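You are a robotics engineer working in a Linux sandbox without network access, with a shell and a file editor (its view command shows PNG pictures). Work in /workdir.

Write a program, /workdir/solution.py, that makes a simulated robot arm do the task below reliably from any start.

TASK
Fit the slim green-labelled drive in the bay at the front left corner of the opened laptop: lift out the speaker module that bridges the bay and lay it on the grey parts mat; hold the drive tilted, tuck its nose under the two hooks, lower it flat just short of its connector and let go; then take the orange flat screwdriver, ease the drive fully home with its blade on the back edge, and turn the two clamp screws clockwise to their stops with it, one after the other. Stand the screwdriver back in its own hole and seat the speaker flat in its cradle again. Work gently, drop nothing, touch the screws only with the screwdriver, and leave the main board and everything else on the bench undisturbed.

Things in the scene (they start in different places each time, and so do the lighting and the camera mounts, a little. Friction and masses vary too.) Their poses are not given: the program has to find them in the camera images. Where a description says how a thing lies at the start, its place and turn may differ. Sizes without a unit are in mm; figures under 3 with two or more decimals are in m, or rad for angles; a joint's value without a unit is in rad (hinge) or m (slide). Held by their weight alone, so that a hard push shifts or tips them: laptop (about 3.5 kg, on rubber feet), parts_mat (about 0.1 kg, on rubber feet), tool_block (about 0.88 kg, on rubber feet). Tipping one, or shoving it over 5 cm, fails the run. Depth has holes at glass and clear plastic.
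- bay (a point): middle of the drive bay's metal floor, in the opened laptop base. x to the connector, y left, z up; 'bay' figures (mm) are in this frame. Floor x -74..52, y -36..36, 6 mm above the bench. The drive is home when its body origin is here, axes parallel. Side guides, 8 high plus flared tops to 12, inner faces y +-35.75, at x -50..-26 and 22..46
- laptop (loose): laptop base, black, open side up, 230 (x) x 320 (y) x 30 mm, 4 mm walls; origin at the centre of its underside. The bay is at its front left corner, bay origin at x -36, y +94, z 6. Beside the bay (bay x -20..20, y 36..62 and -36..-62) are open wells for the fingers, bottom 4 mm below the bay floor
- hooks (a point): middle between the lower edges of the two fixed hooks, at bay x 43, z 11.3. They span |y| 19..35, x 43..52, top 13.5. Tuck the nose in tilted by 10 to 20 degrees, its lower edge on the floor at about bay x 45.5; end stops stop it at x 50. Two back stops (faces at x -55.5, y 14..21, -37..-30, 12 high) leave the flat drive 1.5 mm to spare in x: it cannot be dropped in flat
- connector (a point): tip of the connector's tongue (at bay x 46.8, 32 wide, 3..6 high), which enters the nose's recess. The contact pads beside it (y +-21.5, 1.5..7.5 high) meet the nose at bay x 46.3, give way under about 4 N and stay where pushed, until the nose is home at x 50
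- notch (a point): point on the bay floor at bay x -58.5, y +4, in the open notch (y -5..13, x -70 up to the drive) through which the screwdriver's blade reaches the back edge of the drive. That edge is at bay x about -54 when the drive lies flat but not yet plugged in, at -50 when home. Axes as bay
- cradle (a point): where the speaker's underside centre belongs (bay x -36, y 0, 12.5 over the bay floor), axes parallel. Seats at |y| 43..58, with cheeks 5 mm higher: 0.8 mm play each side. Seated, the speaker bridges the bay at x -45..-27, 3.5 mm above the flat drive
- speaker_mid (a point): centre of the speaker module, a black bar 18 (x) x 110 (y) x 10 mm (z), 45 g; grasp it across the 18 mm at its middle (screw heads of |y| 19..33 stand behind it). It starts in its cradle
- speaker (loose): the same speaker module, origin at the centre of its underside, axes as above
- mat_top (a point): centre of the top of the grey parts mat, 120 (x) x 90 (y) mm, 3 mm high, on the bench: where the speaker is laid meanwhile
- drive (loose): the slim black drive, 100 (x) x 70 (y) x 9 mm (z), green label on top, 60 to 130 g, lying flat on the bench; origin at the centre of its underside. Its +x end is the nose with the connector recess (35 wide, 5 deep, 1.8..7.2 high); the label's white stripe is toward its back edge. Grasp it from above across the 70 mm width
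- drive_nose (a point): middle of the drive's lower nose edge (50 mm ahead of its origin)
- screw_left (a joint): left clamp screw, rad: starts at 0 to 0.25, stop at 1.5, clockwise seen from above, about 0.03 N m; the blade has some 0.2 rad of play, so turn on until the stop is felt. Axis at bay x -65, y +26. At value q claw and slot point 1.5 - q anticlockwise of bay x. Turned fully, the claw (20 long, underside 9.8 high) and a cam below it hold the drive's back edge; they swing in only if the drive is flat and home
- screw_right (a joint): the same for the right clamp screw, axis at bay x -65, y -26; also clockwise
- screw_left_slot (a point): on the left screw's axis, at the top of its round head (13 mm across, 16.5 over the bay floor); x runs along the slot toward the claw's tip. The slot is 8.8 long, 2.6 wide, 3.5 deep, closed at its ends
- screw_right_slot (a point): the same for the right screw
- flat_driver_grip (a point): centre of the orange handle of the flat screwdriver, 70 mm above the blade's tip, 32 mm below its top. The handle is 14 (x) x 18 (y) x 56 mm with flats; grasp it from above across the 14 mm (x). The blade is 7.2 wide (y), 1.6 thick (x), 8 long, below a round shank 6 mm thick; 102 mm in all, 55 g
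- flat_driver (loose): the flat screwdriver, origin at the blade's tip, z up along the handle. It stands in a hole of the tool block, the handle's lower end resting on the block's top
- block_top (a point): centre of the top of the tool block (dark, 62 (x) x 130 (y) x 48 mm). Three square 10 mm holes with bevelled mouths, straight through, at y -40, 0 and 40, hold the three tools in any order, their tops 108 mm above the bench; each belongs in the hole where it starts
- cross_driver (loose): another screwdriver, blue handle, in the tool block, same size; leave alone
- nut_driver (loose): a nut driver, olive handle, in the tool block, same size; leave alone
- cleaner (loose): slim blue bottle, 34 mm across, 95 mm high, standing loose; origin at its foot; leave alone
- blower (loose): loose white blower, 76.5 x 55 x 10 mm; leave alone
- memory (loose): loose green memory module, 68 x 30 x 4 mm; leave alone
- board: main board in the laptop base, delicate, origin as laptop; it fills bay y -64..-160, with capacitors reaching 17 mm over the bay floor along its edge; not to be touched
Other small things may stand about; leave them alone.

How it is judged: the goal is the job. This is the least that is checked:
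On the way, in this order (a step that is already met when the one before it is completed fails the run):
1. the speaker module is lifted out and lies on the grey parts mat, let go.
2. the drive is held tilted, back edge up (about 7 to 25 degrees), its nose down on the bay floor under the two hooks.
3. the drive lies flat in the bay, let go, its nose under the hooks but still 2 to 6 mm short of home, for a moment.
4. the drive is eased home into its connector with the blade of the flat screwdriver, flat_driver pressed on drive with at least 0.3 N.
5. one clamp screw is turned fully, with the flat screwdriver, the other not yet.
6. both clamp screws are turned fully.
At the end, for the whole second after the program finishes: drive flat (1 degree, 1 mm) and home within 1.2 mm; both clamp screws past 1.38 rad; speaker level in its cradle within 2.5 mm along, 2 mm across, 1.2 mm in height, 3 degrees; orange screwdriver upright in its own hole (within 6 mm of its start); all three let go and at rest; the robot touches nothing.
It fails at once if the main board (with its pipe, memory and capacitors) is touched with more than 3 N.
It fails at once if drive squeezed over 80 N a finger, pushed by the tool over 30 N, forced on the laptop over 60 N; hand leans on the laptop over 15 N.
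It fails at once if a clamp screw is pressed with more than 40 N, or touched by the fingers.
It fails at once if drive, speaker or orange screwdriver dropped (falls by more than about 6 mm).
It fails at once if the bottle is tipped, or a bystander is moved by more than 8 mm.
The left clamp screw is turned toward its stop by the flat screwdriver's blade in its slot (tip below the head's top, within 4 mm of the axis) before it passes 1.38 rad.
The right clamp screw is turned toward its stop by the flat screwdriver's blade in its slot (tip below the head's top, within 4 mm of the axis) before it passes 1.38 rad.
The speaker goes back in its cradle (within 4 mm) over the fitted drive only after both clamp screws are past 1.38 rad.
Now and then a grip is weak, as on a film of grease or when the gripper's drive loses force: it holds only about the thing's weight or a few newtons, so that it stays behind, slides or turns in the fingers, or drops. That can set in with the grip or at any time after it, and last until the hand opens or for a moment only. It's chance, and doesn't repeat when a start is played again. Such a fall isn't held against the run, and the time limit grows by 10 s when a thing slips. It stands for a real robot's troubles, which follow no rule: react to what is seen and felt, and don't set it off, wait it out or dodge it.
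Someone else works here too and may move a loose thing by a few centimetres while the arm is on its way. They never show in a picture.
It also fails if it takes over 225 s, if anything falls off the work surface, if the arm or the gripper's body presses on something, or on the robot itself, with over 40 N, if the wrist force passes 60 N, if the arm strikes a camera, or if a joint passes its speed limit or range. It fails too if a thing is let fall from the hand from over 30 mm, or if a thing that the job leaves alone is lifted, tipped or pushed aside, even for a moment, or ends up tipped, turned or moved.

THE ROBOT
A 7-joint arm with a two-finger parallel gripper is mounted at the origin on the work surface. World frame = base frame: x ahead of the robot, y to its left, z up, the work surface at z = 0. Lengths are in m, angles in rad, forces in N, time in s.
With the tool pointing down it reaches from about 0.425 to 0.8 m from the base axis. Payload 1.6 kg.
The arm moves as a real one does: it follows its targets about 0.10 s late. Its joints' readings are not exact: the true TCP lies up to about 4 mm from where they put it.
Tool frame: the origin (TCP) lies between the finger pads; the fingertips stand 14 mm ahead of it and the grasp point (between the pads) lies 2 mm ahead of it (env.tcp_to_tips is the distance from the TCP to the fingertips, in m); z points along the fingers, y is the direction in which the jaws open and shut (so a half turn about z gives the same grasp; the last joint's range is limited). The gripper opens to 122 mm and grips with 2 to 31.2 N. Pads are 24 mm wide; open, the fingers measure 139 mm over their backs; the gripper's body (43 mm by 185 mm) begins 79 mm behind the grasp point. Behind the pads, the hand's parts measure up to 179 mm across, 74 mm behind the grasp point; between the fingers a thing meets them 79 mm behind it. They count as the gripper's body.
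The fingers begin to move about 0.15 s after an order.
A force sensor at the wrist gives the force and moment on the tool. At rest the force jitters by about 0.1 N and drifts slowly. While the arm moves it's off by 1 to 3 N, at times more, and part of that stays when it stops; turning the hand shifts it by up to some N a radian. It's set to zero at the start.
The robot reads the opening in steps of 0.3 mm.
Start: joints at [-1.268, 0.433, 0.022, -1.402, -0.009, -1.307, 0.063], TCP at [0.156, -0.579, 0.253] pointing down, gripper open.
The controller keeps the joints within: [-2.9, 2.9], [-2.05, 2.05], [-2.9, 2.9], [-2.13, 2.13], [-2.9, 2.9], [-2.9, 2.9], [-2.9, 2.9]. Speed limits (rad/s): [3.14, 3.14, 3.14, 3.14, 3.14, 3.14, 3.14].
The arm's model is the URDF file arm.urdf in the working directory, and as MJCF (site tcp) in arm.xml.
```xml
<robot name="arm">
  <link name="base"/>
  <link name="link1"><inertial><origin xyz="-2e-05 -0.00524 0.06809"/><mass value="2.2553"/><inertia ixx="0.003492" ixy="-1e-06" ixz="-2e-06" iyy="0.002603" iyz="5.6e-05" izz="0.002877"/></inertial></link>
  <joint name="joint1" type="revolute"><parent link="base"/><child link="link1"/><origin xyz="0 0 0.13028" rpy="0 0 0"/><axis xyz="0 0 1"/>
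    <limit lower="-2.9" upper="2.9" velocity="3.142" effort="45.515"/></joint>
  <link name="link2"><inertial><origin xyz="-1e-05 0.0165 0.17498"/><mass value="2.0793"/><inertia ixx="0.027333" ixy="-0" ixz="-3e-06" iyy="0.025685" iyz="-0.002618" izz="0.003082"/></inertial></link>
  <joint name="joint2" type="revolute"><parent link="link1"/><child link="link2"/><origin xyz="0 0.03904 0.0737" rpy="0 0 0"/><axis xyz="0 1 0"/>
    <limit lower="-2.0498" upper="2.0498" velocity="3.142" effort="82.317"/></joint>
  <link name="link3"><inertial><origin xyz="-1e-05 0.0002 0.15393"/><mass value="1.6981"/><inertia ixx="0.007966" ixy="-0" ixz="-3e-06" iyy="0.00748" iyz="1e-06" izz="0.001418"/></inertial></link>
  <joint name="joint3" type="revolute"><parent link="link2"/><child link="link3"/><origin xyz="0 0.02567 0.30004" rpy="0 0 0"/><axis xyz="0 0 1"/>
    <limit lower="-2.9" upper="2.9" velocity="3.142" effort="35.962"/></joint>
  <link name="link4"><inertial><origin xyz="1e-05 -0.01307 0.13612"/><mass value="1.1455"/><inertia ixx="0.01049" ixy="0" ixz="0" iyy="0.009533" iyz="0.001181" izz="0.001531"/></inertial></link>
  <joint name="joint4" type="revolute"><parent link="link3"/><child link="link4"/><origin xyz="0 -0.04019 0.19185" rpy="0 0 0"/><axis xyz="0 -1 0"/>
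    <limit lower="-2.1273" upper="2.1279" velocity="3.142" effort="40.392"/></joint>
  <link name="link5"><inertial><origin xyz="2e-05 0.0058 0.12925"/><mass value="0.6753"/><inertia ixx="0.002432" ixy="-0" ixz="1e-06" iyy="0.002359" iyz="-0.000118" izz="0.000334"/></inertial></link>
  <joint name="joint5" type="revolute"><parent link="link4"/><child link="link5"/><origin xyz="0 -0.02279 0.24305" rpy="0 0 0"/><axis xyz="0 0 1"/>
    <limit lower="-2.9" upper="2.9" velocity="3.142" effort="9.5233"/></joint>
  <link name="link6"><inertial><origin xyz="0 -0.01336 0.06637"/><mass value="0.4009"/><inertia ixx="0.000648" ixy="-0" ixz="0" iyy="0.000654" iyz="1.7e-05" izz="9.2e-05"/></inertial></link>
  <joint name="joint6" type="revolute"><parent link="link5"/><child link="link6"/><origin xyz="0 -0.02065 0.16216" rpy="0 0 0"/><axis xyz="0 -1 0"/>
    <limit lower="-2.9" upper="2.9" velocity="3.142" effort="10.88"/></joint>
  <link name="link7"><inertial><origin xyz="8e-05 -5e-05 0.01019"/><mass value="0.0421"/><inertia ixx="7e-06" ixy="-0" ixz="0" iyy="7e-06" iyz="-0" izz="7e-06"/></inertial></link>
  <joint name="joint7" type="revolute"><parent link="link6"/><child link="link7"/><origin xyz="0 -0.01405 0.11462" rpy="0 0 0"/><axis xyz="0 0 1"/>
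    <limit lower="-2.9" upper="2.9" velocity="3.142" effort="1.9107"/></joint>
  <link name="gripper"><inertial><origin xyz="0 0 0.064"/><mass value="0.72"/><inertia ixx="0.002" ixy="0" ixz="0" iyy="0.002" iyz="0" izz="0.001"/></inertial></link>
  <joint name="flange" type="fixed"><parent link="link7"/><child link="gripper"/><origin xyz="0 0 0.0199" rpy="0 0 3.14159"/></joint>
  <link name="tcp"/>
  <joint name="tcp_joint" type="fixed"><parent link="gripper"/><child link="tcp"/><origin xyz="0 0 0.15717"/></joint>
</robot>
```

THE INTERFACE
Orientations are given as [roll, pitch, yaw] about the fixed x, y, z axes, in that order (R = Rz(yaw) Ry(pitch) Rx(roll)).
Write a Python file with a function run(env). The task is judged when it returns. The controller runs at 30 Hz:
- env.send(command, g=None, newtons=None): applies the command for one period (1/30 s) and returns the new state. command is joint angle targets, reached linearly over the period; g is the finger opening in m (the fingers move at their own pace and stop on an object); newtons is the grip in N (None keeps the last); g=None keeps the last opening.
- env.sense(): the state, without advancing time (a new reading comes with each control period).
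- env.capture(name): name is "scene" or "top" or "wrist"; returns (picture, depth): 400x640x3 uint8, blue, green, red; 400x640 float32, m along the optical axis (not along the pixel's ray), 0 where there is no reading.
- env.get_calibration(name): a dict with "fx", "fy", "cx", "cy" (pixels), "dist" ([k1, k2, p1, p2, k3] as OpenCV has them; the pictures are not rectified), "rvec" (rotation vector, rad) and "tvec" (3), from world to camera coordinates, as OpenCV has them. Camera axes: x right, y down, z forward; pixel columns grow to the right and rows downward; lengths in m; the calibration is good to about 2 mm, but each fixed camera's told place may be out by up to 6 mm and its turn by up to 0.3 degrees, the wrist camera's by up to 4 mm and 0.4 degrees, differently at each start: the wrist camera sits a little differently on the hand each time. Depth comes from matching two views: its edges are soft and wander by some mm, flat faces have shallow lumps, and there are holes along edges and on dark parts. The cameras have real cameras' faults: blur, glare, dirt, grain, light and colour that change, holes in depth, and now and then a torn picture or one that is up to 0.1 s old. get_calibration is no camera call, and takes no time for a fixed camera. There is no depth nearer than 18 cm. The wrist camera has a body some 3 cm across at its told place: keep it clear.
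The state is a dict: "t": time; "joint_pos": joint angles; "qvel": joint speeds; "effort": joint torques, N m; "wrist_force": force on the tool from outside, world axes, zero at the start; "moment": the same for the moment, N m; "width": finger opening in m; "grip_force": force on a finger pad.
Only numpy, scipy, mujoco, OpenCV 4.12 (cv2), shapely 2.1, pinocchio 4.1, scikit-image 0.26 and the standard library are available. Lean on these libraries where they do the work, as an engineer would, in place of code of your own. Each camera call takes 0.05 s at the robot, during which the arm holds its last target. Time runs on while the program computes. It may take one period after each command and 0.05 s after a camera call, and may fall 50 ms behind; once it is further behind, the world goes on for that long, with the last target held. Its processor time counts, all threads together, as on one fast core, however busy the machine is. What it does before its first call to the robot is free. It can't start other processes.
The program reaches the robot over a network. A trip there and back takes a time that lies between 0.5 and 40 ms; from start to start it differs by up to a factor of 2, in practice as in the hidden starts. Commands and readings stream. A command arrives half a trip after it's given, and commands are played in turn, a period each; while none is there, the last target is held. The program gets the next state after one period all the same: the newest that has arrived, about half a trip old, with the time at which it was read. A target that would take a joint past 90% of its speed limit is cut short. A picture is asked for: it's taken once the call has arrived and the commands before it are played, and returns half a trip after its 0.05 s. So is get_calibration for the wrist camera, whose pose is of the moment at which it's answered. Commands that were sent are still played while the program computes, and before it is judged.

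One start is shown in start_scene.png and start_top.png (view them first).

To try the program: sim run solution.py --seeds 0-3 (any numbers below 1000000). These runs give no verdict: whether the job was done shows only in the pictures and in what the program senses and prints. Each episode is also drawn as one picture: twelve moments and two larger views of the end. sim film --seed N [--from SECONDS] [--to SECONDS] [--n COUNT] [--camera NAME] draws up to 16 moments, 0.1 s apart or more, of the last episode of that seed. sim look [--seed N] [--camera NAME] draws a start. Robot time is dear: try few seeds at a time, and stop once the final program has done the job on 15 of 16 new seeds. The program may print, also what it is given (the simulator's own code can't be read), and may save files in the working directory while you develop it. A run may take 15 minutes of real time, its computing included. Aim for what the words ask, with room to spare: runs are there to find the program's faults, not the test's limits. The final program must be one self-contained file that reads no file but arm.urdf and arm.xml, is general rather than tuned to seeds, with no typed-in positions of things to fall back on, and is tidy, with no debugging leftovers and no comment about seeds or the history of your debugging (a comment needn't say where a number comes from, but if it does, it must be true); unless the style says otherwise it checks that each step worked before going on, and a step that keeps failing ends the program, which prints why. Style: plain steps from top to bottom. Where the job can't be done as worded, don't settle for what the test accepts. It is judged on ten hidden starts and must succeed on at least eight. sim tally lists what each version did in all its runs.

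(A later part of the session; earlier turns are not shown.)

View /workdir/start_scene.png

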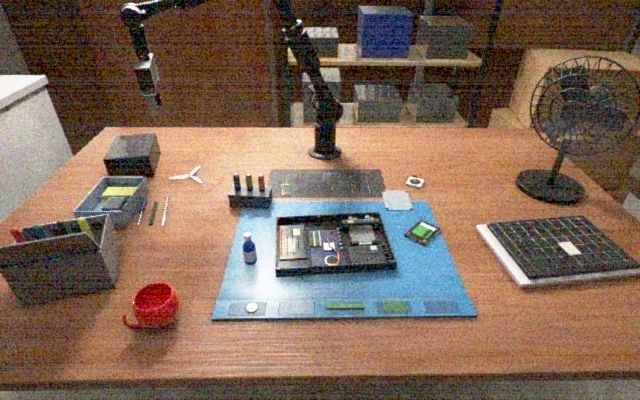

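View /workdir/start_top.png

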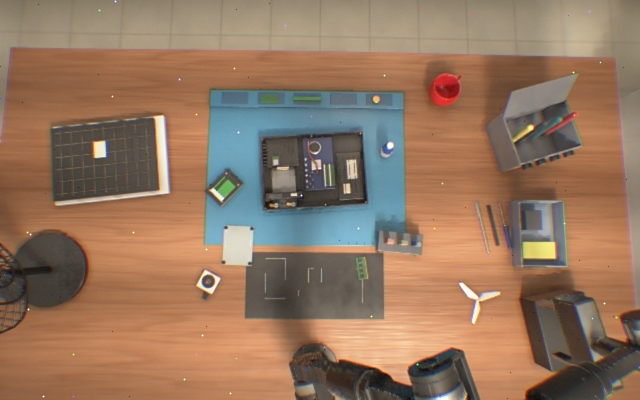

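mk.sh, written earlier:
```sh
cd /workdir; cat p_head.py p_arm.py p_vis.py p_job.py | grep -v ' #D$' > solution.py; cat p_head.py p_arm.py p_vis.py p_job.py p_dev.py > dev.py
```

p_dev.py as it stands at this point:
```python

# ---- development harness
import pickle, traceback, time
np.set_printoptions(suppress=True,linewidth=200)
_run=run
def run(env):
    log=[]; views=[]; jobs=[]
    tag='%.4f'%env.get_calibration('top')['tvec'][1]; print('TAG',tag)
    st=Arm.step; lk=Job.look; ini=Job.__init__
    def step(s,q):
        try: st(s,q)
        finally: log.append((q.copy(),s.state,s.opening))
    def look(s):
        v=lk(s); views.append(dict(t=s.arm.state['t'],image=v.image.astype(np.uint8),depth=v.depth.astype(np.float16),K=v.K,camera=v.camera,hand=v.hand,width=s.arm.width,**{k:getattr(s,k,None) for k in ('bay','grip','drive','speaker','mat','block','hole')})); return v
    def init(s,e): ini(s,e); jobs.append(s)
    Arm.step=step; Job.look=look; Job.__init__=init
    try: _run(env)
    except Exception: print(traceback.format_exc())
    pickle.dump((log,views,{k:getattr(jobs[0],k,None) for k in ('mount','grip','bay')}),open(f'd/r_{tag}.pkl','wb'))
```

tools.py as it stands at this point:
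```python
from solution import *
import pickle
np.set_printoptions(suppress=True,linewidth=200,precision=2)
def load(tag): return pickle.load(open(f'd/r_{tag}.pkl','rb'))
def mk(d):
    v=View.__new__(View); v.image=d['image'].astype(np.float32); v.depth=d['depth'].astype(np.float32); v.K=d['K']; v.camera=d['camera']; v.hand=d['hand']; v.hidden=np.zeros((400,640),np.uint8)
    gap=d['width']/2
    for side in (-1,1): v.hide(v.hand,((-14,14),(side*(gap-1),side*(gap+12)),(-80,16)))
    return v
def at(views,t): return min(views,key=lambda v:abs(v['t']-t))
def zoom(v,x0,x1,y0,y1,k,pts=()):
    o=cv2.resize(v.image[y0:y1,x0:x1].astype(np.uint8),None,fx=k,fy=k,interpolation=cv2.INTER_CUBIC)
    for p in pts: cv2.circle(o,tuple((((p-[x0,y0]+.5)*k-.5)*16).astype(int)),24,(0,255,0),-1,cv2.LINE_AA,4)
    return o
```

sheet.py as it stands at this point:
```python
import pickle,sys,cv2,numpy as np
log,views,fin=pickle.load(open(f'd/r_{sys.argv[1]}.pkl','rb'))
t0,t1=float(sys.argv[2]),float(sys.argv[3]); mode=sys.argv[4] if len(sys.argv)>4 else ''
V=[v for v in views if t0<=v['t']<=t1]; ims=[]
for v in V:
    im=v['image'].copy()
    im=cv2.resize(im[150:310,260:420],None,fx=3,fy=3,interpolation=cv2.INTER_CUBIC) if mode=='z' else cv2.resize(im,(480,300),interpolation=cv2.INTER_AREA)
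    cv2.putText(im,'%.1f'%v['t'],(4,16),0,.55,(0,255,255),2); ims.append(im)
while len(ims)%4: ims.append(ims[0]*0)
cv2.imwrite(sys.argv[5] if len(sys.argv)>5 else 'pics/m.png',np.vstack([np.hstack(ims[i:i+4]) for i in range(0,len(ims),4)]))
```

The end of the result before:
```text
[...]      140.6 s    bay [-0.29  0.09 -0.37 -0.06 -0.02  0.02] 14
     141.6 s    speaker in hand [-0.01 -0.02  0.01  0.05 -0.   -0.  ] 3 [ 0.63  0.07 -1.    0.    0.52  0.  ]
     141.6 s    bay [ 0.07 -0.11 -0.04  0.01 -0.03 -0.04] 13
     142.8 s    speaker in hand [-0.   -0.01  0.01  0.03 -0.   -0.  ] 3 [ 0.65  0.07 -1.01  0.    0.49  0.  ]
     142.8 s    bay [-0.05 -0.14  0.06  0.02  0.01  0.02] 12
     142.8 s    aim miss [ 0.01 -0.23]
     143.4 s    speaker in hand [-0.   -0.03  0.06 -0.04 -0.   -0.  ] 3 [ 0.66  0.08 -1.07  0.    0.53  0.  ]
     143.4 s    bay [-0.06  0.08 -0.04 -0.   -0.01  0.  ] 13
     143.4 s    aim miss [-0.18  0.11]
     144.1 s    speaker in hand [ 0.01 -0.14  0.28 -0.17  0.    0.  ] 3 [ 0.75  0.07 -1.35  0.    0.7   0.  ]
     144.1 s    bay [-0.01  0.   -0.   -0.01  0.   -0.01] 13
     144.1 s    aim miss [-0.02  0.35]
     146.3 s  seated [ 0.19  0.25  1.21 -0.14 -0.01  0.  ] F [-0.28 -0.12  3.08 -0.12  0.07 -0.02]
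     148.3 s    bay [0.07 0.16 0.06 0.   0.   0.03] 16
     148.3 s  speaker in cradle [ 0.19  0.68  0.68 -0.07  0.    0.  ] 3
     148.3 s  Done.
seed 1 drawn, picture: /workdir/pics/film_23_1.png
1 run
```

```bash
cd /workdir; python3 - <<'E'
s=open('p_dev.py').read()
s=s.replace("depth=v.depth.astype(np.float16)","depth=v.depth.astype(np.float16) if v.hand[2,3]>75 and (not s.held or v.hand[2,3]>180) else None")
s=s.replace("    pickle.dump(","    for v in views: v['image']=cv2.imencode('.jpg',v['image'],[cv2.IMWRITE_JPEG_QUALITY,97,cv2.IMWRITE_JPEG_SAMPLING_FACTOR,cv2.IMWRITE_JPEG_SAMPLING_FACTOR_444])[1]\n    pickle.dump(")
s=s.replace("width=s.arm.width,","width=s.arm.width,held=s.held and s.held.name,places=dict(s.places),")
open('p_dev.py','w').write(s)
s=open('tools.py').read()
s=s.replace("def load(tag): return pickle.load(open(f'd/r_{tag}.pkl','rb'))","def load(tag):\n    r=pickle.load(open(f'd/r_{tag}.pkl','rb'))\n    for v in r[1]: v['image']=cv2.imdecode(v['image'],1)\n    return r").replace("v.depth=d['depth'].astype(np.float32)","v.depth=None if d['depth'] is None else d['depth'].astype(np.float32)")
open('tools.py','w').write(s)
s=open('sheet.py').read().replace("log,views,fin=pickle.load(open(f'd/r_{sys.argv[1]}.pkl','rb'))","from tools import load\nlog,views,fin=load(sys.argv[1])"); open('sheet.py','w').write(s)
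E
rm d/r_*; sh mk.sh; sim run dev.py --seeds 0,11 > o.txt; grep -vE "   (bay|aim)|drive in hand" o.txt
```

View /workdir/pics/film_23_1.png

```text
seed 0: ran (163.95 s, 3.23 s of it while the program computed)
  peaks (forces smoothed over 0.04 s; joint_speed as a share of its limit): {'wrist_N': 6.75, 'joint_speed': 0.73}
  printed:
    TAG 0.5028
       4.0 s    search bay [524.26 139.88   6.17   0.31  -0.15  -7.02] 19
       6.1 s    search bay [525.84 140.26   6.2    0.38  -0.16  -7.03] 18
       8.3 s    search bay [521.76 141.19   6.28   0.48  -0.18  -6.94] 17
      10.6 s    search bay [522.73 145.11   6.38   0.19  -0.44  -7.04] 15
      10.6 s  calibrated [ 2.17 -2.21  0.   -0.22  0.03 -0.    1.83 -2.18 -0.02  0.2   0.12  0.04] 0.09
      15.9 s  fingertips 0.14 F [-0.6 -0.6  4.2 -0.1  0.2 -0. ]
      17.9 s  speaker [0.15 0.54 0.   0.   0.   0.  ] 3
      20.6 s  grasp speaker 17.8 20.0 F [ 0.35 -0.02  0.07  0.01  0.    0.01]
      20.8 s    speaker in hand [-0.25 -0.81  1.04 -0.35 -0.   -0.  ] 3 [ 0.98  0.25 -1.05  0.    0.36  0.  ]
      21.9 s    speaker in hand [-0.05 -0.14  0.23 -0.16 -0.   -0.  ] 3 [ 1.08  0.3  -1.28  0.    0.52  0.  ]
      24.8 s    speaker in hand [ 0.15  0.2  -0.12 -0.05  0.    0.  ] 3 [ 0.87  0.15 -1.16  0.    0.57  0.  ]
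      24.8 s  mat [344.9 380.3   0.    0.    0.  -37.5] 0.52
      26.8 s    speaker in hand [-0.11  0.15 -0.24  0.06 -0.   -0.  ] 3 [ 0.74  0.26 -0.92  0.    0.51  0.  ]
      28.9 s  laid True [0.06 0.62 1.26 0.01 0.01 0.02] F [-1.  -0.1  5.5 -0.1  0.2  0. ]
      31.1 s  speaker on mat [0.48 1.35 0.38 0.11 0.   0.  ] 3
      33.8 s  find drive 0.90 7 [610.09 283.7    0.69   0.3   -0.35  24.48] -1.0 0.3
      35.2 s  drive [609.44 284.52   0.23   0.24  -0.23  24.52] 7
      37.9 s  grasp drive 69.8 30.0 F [ 0.41 -0.41 -0.03 -0.03 -0.02 -0.  ]
      42.4 s  nose [29.96 -0.53 46.16  0.23 25.07 -0.15] F [-0.03  0.07 -0.02 -0.   -0.   -0.  ]
      44.0 s  nose [35.31  0.25 16.26  0.06 21.97  0.02] F [-0.47  0.07  0.08  0.    0.04  0.  ]
      45.7 s  nose [38.78  0.15  3.51  0.03 19.37  0.02] F [-0.39 -0.1  -0.34 -0.01  0.07 -0.01]
      47.1 s  nose [39.65  0.04  0.79 -0.04 17.8   0.06] F [-0.42 -0.06  0.39 -0.02  0.11 -0.01]
      48.8 s  nose [44.89  0.26  0.65 -0.09 12.49  0.06] F [-1.34 -0.4   3.6  -0.09  0.31 -0.02]
      50.6 s  nose [45.41  0.43  0.25 -0.19  7.24  0.13] F [-1.75 -0.46  4.34 -0.17  0.39 -0.05]
      52.4 s  nose [46.03  0.66  0.45  0.06  1.99  0.02] F [-2.65 -0.47  3.47 -0.23  0.47 -0.07]
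      53.3 s  flat F [-3.32  0.45  4.5  -0.14  0.65 -0.07]
      55.5 s  drive in bay [-3.81  0.6   0.32 -0.    0.17 -0.05] 7
      59.6 s  block [ 387.5 -359.8    0.     0.     0.   -34. ] 0.94
      61.0 s  tool 40.0 [ 0.5 -1.3  0.  -0.   0.   2. ] 0.88 1
      65.9 s  grasp screwdriver 14.0 31.0 F [-0.12 -0.21  0.28 -0.    0.02  0.  ]
      67.5 s    handle rows [-0.5   0.14] [0.4  0.48]
      69.4 s    handle rows [-0.69 -0.19] [0.6 0.5]
      72.6 s    handle rows [ -0.97 -10.24] [ 2.22 -3.54]
      72.6 s  push_drive_home: the screwdriver has moved in the fingers
      76.5 s    handle rows [ 0.3  10.09] [-1.95  3.95]
      76.5 s  block [ 388.6 -358.9    0.     0.     0.   -34. ] 0.93
      79.8 s    handle rows [0.01 0.03] [-0.02  0.  ]
      79.8 s  hole [  -1.     0.5   -0.     0.5    0.4 -180. ] 0.79 1
      85.3 s  stood [-0.03 -0.35  5.67 -0.05 -0.02  0.04] F [-0.4 -0.1  4.1  0.   0.1 -0. ]
      89.8 s  block [ 388.6 -359.6    0.     0.     0.   -34. ] 0.93
      91.0 s  tool 40.0 [ 1.8 -1.7  0.  -0.   0.   2. ] 0.84 1
      95.9 s  grasp screwdriver 14.0 31.0 F [-0.4  -0.02 -0.24  0.01  0.02  0.  ]
      97.5 s    handle rows [-1.   -0.09] [0.86 0.8 ]
      99.4 s    handle rows [-0.98 -0.55] [0.91 0.59]
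     102.6 s    handle rows [ -1.38 -10.51] [ 2.59 -3.32]
     102.6 s  push_drive_home: the screwdriver has moved in the fingers
     106.4 s    handle rows [0.39 9.97] [-2.04  3.82]
     106.4 s  block [ 388.5 -360.4    0.     0.     0.   -34. ] 0.93
     109.7 s    handle rows [0.02 0.07] [-0.02  0.02]
     109.7 s  hole [  -1.8    1.4   -0.     0.5    0.4 -180. ] 0.78 1
     115.2 s  stood [-0.   -0.01  5.38 -0.03 -0.01  0.01] F [-0.4  0.9  4.7  0.1  0.1 -0. ]
     119.9 s  block [ 388.  -358.3    0.     0.     0.   -34. ] 0.93
     121.2 s  tool 40.0 [ 0.6 -0.1  0.   0.   0.   0. ] 0.86 1
     126.0 s  grasp screwdriver 14.0 31.0 F [ 0.01 -0.08  0.14 -0.01  0.01  0.  ]
     127.6 s    handle rows [-0.47  0.04] [0.39 0.41]
     129.5 s    handle rows [-0.47  0.12] [0.38 0.45]
     132.7 s    handle rows [ -0.75 -10.09] [ 1.99 -3.64]
     132.7 s  push_drive_home: the screwdriver has moved in the fingers
     136.7 s    handle rows [ 0.28 10.03] [-1.87  3.92]
     136.7 s  block [ 388. -359.    0.    0.    0.  -34.] 0.93
     139.9 s    handle rows [0.   0.05] [-0.01  0.02]
     139.9 s  hole [  -0.6    0.9    0.     0.5    0.4 -180. ] 0.78 1
     145.5 s  stood [-0.01 -0.18  5.79 -0.03 -0.01  0.03] F [-0.5  0.2  4.8  0.1  0.1 -0. ]
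     150.1 s  block [ 387.9 -359.8    0.     0.     0.   -34. ] 0.93
     151.3 s  tool 40.0 [ 1.6 -1.8  0.   0.   0.   2. ] 0.88 1
     156.2 s  grasp screwdriver 14.0 31.0 F [ 0.3  -0.    0.06  0.01 -0.   -0.  ]
     157.8 s    handle rows [-0.82 -0.36] [0.74 0.53]
     159.6 s    handle rows [-0.78 -0.47] [0.72 0.45]
     162.5 s    handle rows [ -1.47 -10.49] [ 2.67 -3.24]
     162.5 s  push_drive_home: the screwdriver has moved in the fingers
     162.5 s  Stopped: push_drive_home keeps failing: the screwdriver has moved in the fingers
seed 11: ran (46.6 s, 3.6 s of it while the program computed)
  peaks (forces smoothed over 0.04 s; joint_speed as a share of its limit): {'wrist_N': 5.51, 'joint_speed': 0.66}
  printed:
    TAG 0.4974
       3.8 s    search bay [511.26  -4.79   4.3    0.05  -0.73  -6.98] 19
       5.7 s    search bay [512.72  -3.2    4.11   0.29  -0.61  -6.95] 17
       7.8 s    search bay [506.59  -2.16   3.97   0.1   -0.37  -6.88] 17
      10.1 s    search bay [507.78   3.99   4.01   0.65  -0.29  -7.  ] 17
      10.1 s  calibrated [ 3.05 -2.46 -0.    0.26  0.1   0.    2.84 -3.29  0.1  -0.2  -0.13  0.06] 0.09
      14.4 s  fingertips 2.75 F [-1.2 -0.2  4.2 -0.   0.2 -0. ]
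      16.4 s  speaker [0.46 0.74 0.   0.   0.   0.  ] 3
      19.1 s  grasp speaker 17.8 20.0 F [ 0.1   0.42  0.14  0.   -0.    0.  ]
      19.3 s    speaker in hand [-0.03 -0.24  0.14  0.2  -0.   -0.  ] 3 [ 0.26  0.03 -0.13  0.   -0.21  0.  ]
      20.4 s    speaker in hand [-0.   -0.05  0.1  -0.02 -0.    0.  ] 3 [ 0.3   0.03 -0.23  0.   -0.19  0.  ]
      23.1 s    speaker in hand [ 0.08  0.07  0.06 -0.24  0.    0.  ] 3 [ 0.16 -0.05 -0.28 -0.    0.05 -0.  ]
      23.1 s  mat [556.4 364.6   0.    0.    0.    7.5] 0.70
      25.2 s    speaker in hand [ 0.05 -0.12  0.22 -0.05  0.    0.  ] 3 [ 0.26 -0.09 -0.51 -0.    0.09 -0.  ]
      27.5 s  laid True [0.29 0.12 0.74 0.04 0.02 0.03] F [ 0.1  0.3  3.4 -0.   0.1  0. ]
      29.6 s  speaker on mat [ 0.59  0.04  0.57  0.1   0.   -0.  ] 3
      32.3 s  find drive 0.93 9 [373.32 223.88   0.97   0.38  -0.14  29.75] 1.2 0.4
      33.6 s  drive [373.19 223.52   0.67   0.19  -0.1   29.73] 9
      33.7 s  insert_drive: a joint would pass its range
      35.6 s  find drive 0.93 9 [373.39 223.93   1.06   0.37  -0.15  29.75] 1.2 0.2
      37.2 s  drive [373.19 223.51   0.6    0.19  -0.08  29.73] 9
      37.5 s  insert_drive: a joint would pass its range
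      39.5 s  find drive 0.92 9 [373.17 224.28   0.96   0.38  -0.12  29.81] 1.1 0.4
      41.2 s  drive [373.21 223.53   0.64   0.15  -0.11  29.74] 9
      41.5 s  insert_drive: a joint would pass its range
      43.4 s  find drive 0.92 9 [373.22 224.25   0.91   0.35  -0.12  29.78] 1.3 0.6
      45.2 s  drive [373.21 223.54   0.65   0.21  -0.07  29.69] 9
      45.3 s  insert_drive: a joint would pass its range
      45.3 s  Stopped: insert_drive keeps failing: a joint would pass its range
seed 0 drawn, picture: /workdir/pics/film_25_0.png
seed 11 drawn, picture: /workdir/pics/film_25_11.png
2 run
```

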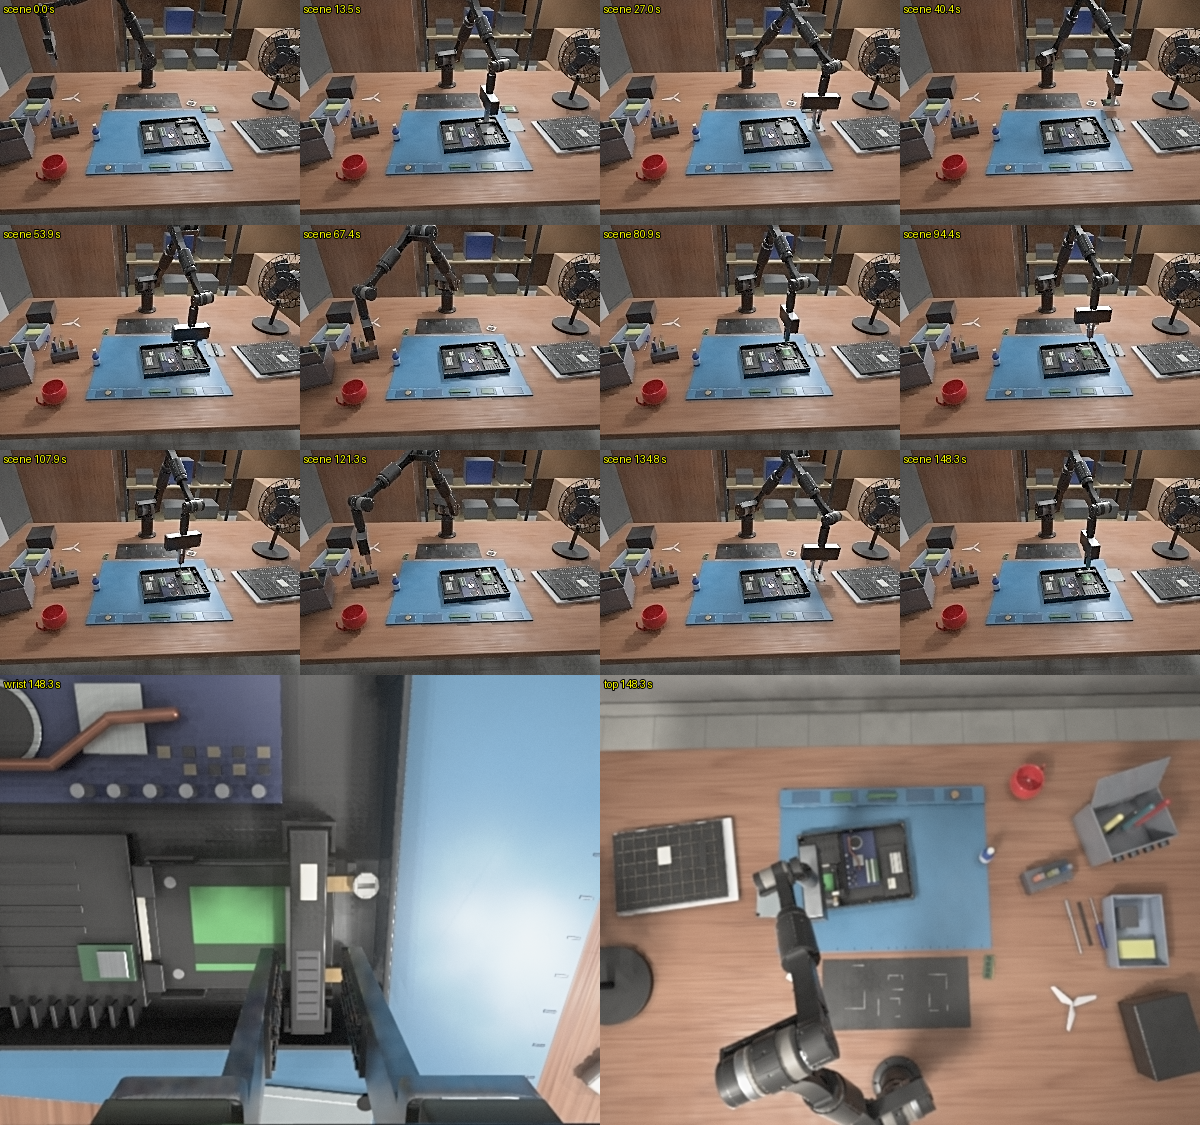

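```bash
cd /workdir; python3 sheet.py 0.5028 17 80; cat > a4.py <<'E'
from tools import *
class E:
    def sense(s): return dict(joint_pos=np.zeros(7))
a=Arm(E())
for z in (15,30,50,85,130,200,250):
    print(z,[round(a.solve(above(r,0,z),np.array([0,.5,0,-1.6,0,-1,0]),rounds=30)[3],3) for r in (400,410,420,425,430,435,445,460,750,800)])
log,V,fin=load('0.5028')
cv2.imwrite('pics/m1.png',np.hstack([zoom(mk(at(V,t)),285,385,210,400,4) for t in (67.5,69.4,72.6,76.5)]))
E
python3 a4.py
```

View /workdir/pics/m.png

View /workdir/pics/m1.png

```text
15 [np.float64(-2.207), np.float64(-2.181), np.float64(-2.156), np.float64(-2.144), np.float64(-2.131), np.float64(-2.118), np.float64(-2.092), np.float64(-2.054), np.float64(-1.142), np.float64(-0.914)]
30 [np.float64(-2.196), np.float64(-2.171), np.float64(-2.146), np.float64(-2.134), np.float64(-2.121), np.float64(-2.108), np.float64(-2.083), np.float64(-2.044), np.float64(-1.133), np.float64(-0.904)]
50 [np.float64(-2.181), np.float64(-2.156), np.float64(-2.131), np.float64(-2.119), np.float64(-2.106), np.float64(-2.094), np.float64(-2.068), np.float64(-2.03), np.float64(-1.118), np.float64(-0.887)]
85 [np.float64(-2.148), np.float64(-2.124), np.float64(-2.099), np.float64(-2.087), np.float64(-2.075), np.float64(-2.062), np.float64(-2.038), np.float64(-2.0), np.float64(-1.088), np.float64(-0.852)]
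130 [np.float64(-2.096), np.float64(-2.073), np.float64(-2.049), np.float64(-2.037), np.float64(-2.025), np.float64(-2.013), np.float64(-1.989), np.float64(-1.952), np.float64(-1.037), np.float64(-0.791)]
200 [np.float64(-1.996), np.float64(-1.974), np.float64(-1.951), np.float64(-1.94), np.float64(-1.928), np.float64(-1.917), np.float64(-1.894), np.float64(-1.858), np.float64(-0.931), np.float64(-0.657)]
250 [np.float64(-1.911), np.float64(-1.89), np.float64(-1.868), np.float64(-1.857), np.float64(-1.846), np.float64(-1.835), np.float64(-1.812), np.float64(-1.777), np.float64(-0.829), np.float64(-0.516)]
```

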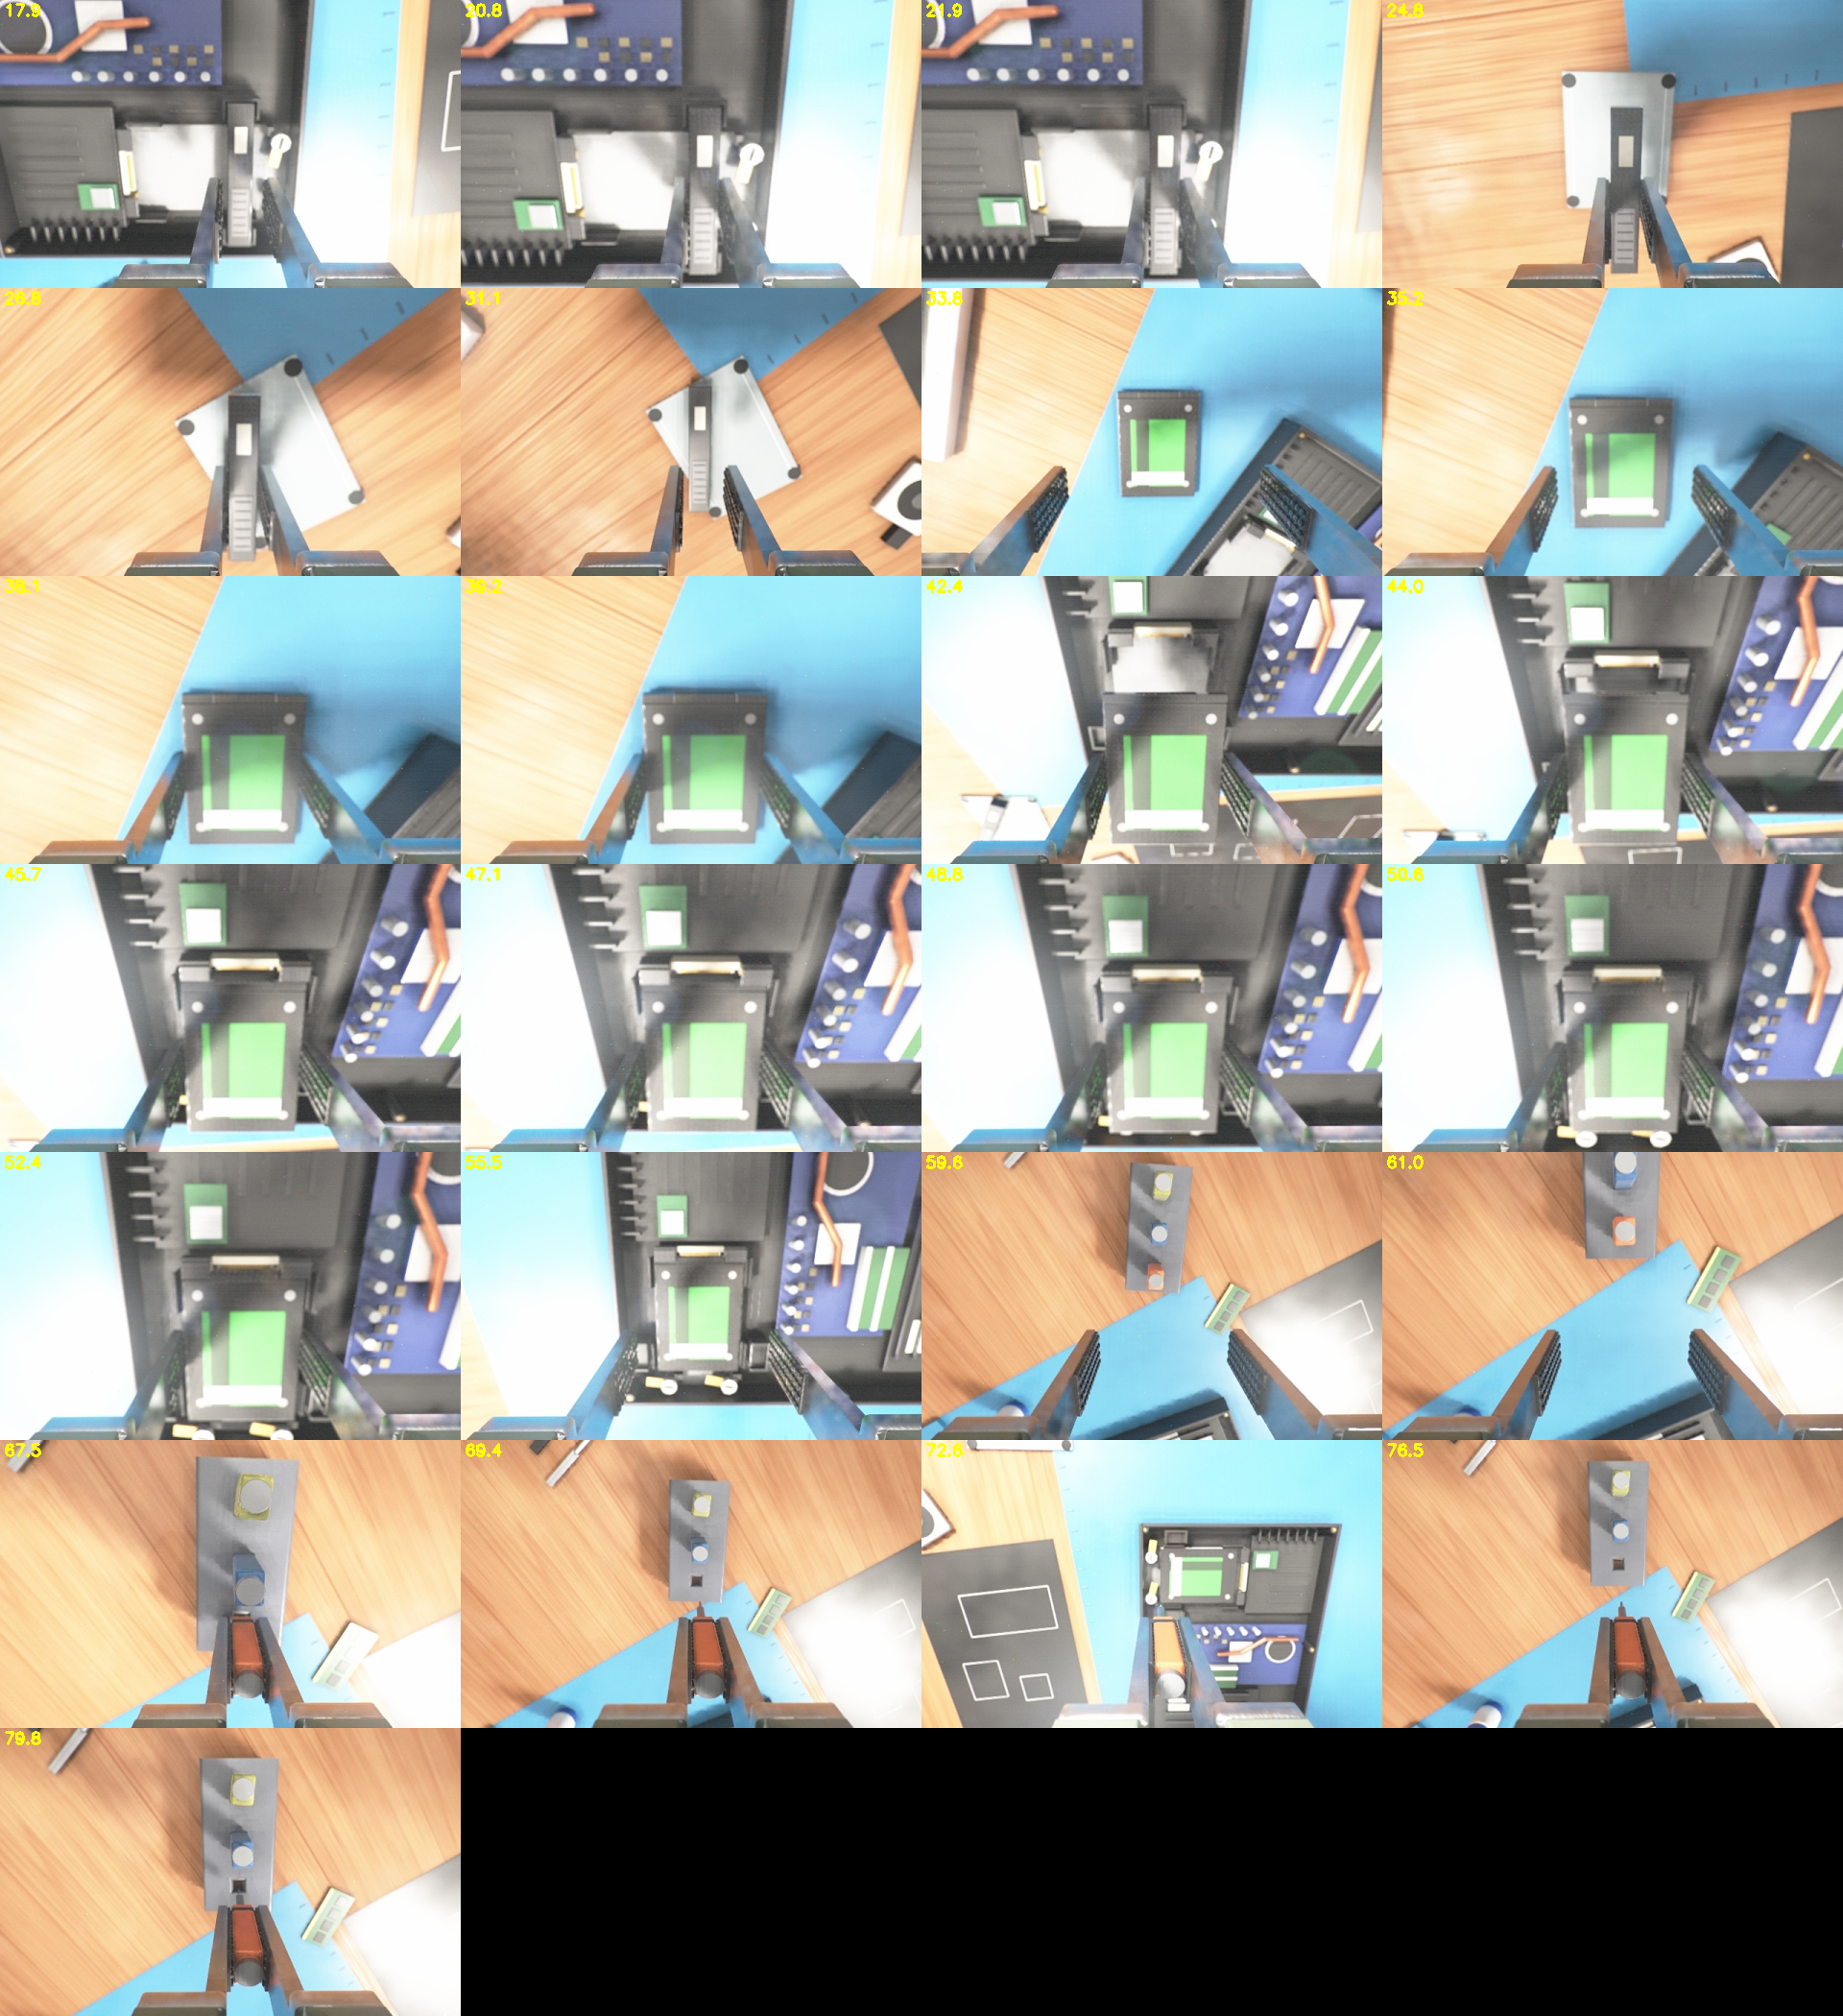

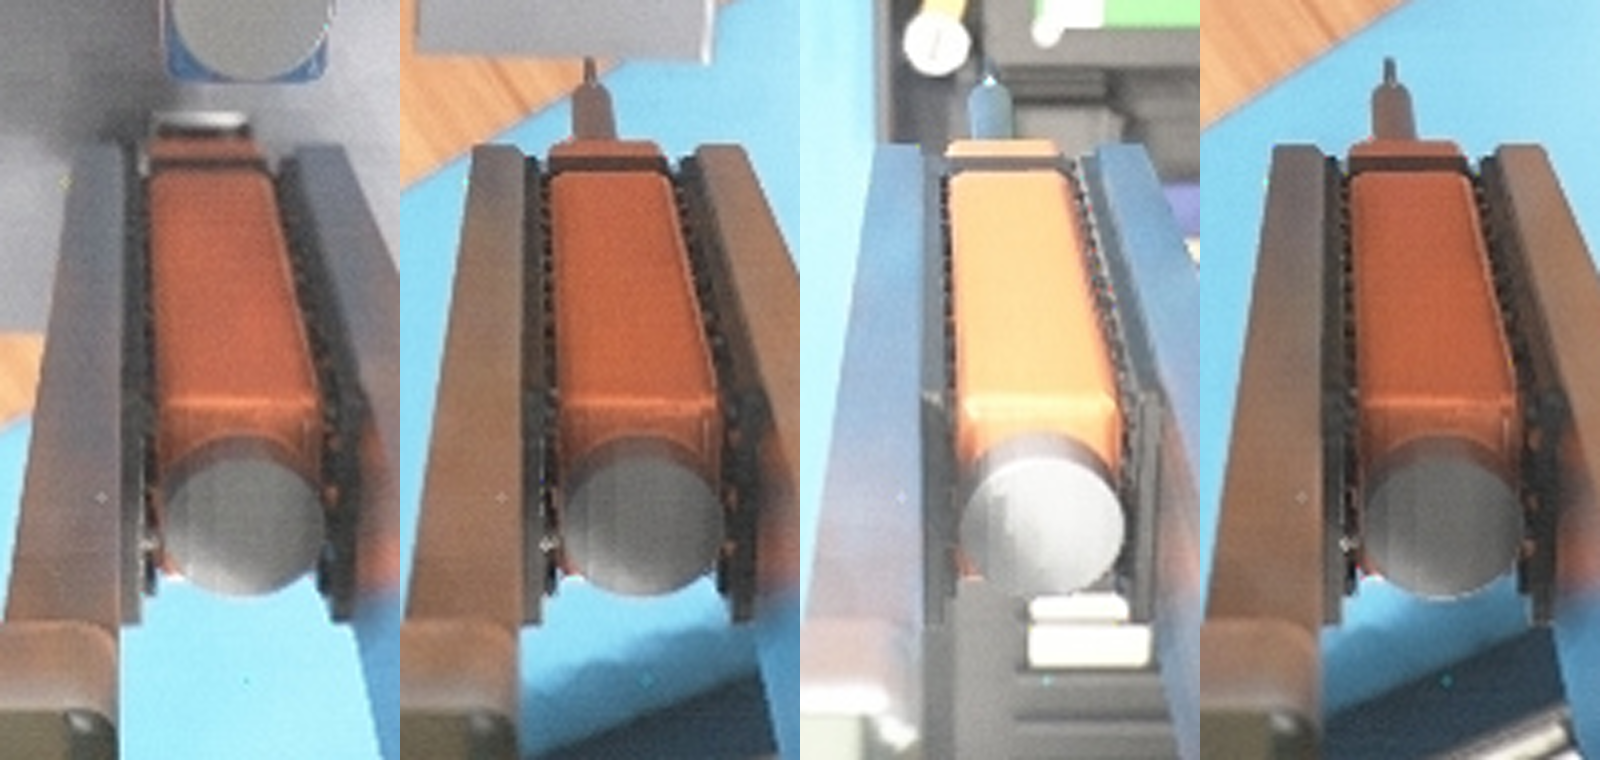

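```bash
cd /workdir; cat > a5.py <<'E'
from tools import *
for tag in ('0.5028','0.4974'):
    log,V,fin=load(tag); obs=[[] for m in SPEAKER_MARKS]
    for d in V[:7]:
        v=mk(d)
        if not v.search(v.tones(), LAPTOP_SKETCH, 9, fin['bay'], 10, [0], 2): continue
        g=v.search(v.tones(), LAPTOP_SKETCH, 9, fin['bay'], 10, [0], 1)[0][1]
        bay,n=v.fit(LAPTOP_MARKS,g,np.array([3,3,3,.2,.2,1])); T=bay@CRADLE; row=''
        for k,m in enumerate(SPEAKER_MARKS):
            s=v.spot(m,T,3)
            if s is None: row+='      --          '; continue
            C=inv(T)@v.camera; r=C[:3,:3]@inv(v.K)@np.r_[s[1],1]; p=C[:3,3]+r*(s[0][2]-C[2,3])/r[2]; row+='%5.2f,%5.2f (%5.2f) '%(*(p-s[0])[:2],-r[1]/r[2]); obs[k].append(((p-s[0])[1],-r[1]/r[2]))
        print(tag,d['t'],n,row)
    for o in obs:
        o=np.array(o); print('dz,dy',np.polyfit(o[:,1],o[:,0],1))
E
python3 a5.py
```

```text
0.5028 4.0417 19 -0.06,-0.26 (-0.26)  0.82,-0.38 (-0.11)       --          
0.5028 6.0917 18  0.12,-0.46 (-0.42)  0.61,-0.36 (-0.22) -0.00,-0.17 (-0.11) 
0.5028 8.3333 17 -0.38,-0.30 (-0.12)       --                --          
0.5028 10.5667 15 -0.19, 0.15 ( 0.27)       --                --          
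0.5028 13.0667 15  0.00, 0.32 ( 0.25)       --                --          
0.5028 17.8917 13  0.14, 0.35 ( 0.26)  0.53, 0.63 ( 0.52)  0.52, 0.84 ( 0.65) 
0.5028 20.7917 10 -0.19, 0.38 ( 0.31)  0.43, 0.65 ( 0.62) -0.02, 0.66 ( 0.78) 
dz,dy [ 1.14 -0.02]
dz,dy [ 1.34 -0.14]
dz,dy [ 1.07 -0.03]
0.4974 3.7833 19 -0.06,-0.14 (-0.26) -0.38,-0.11 (-0.11) -0.31, 0.05 (-0.03) 
0.4974 5.7167 17 -0.08,-0.36 (-0.42)  0.01,-0.04 (-0.21)  0.01, 0.03 (-0.11) 
0.4974 7.85 17 -0.40,-0.04 (-0.11) -1.70, 0.26 ( 0.10)  0.42, 0.42 ( 0.20) 
0.4974 10.0583 17 -0.05, 0.35 ( 0.27) -0.01, 0.68 ( 0.47) -0.03, 0.76 ( 0.58) 
0.4974 12.0667 16 -0.04, 0.37 ( 0.26)       --                --          
0.4974 16.3667 16  0.47, 0.50 ( 0.26)       --           0.54, 1.05 ( 0.65) 
0.4974 19.2583 12  0.49, 0.57 ( 0.31)  0.44, 0.71 ( 0.62)  0.46, 0.75 ( 0.77) 
dz,dy [1.17 0.13]
dz,dy [1.04 0.12]
dz,dy [1.04 0.15]
```

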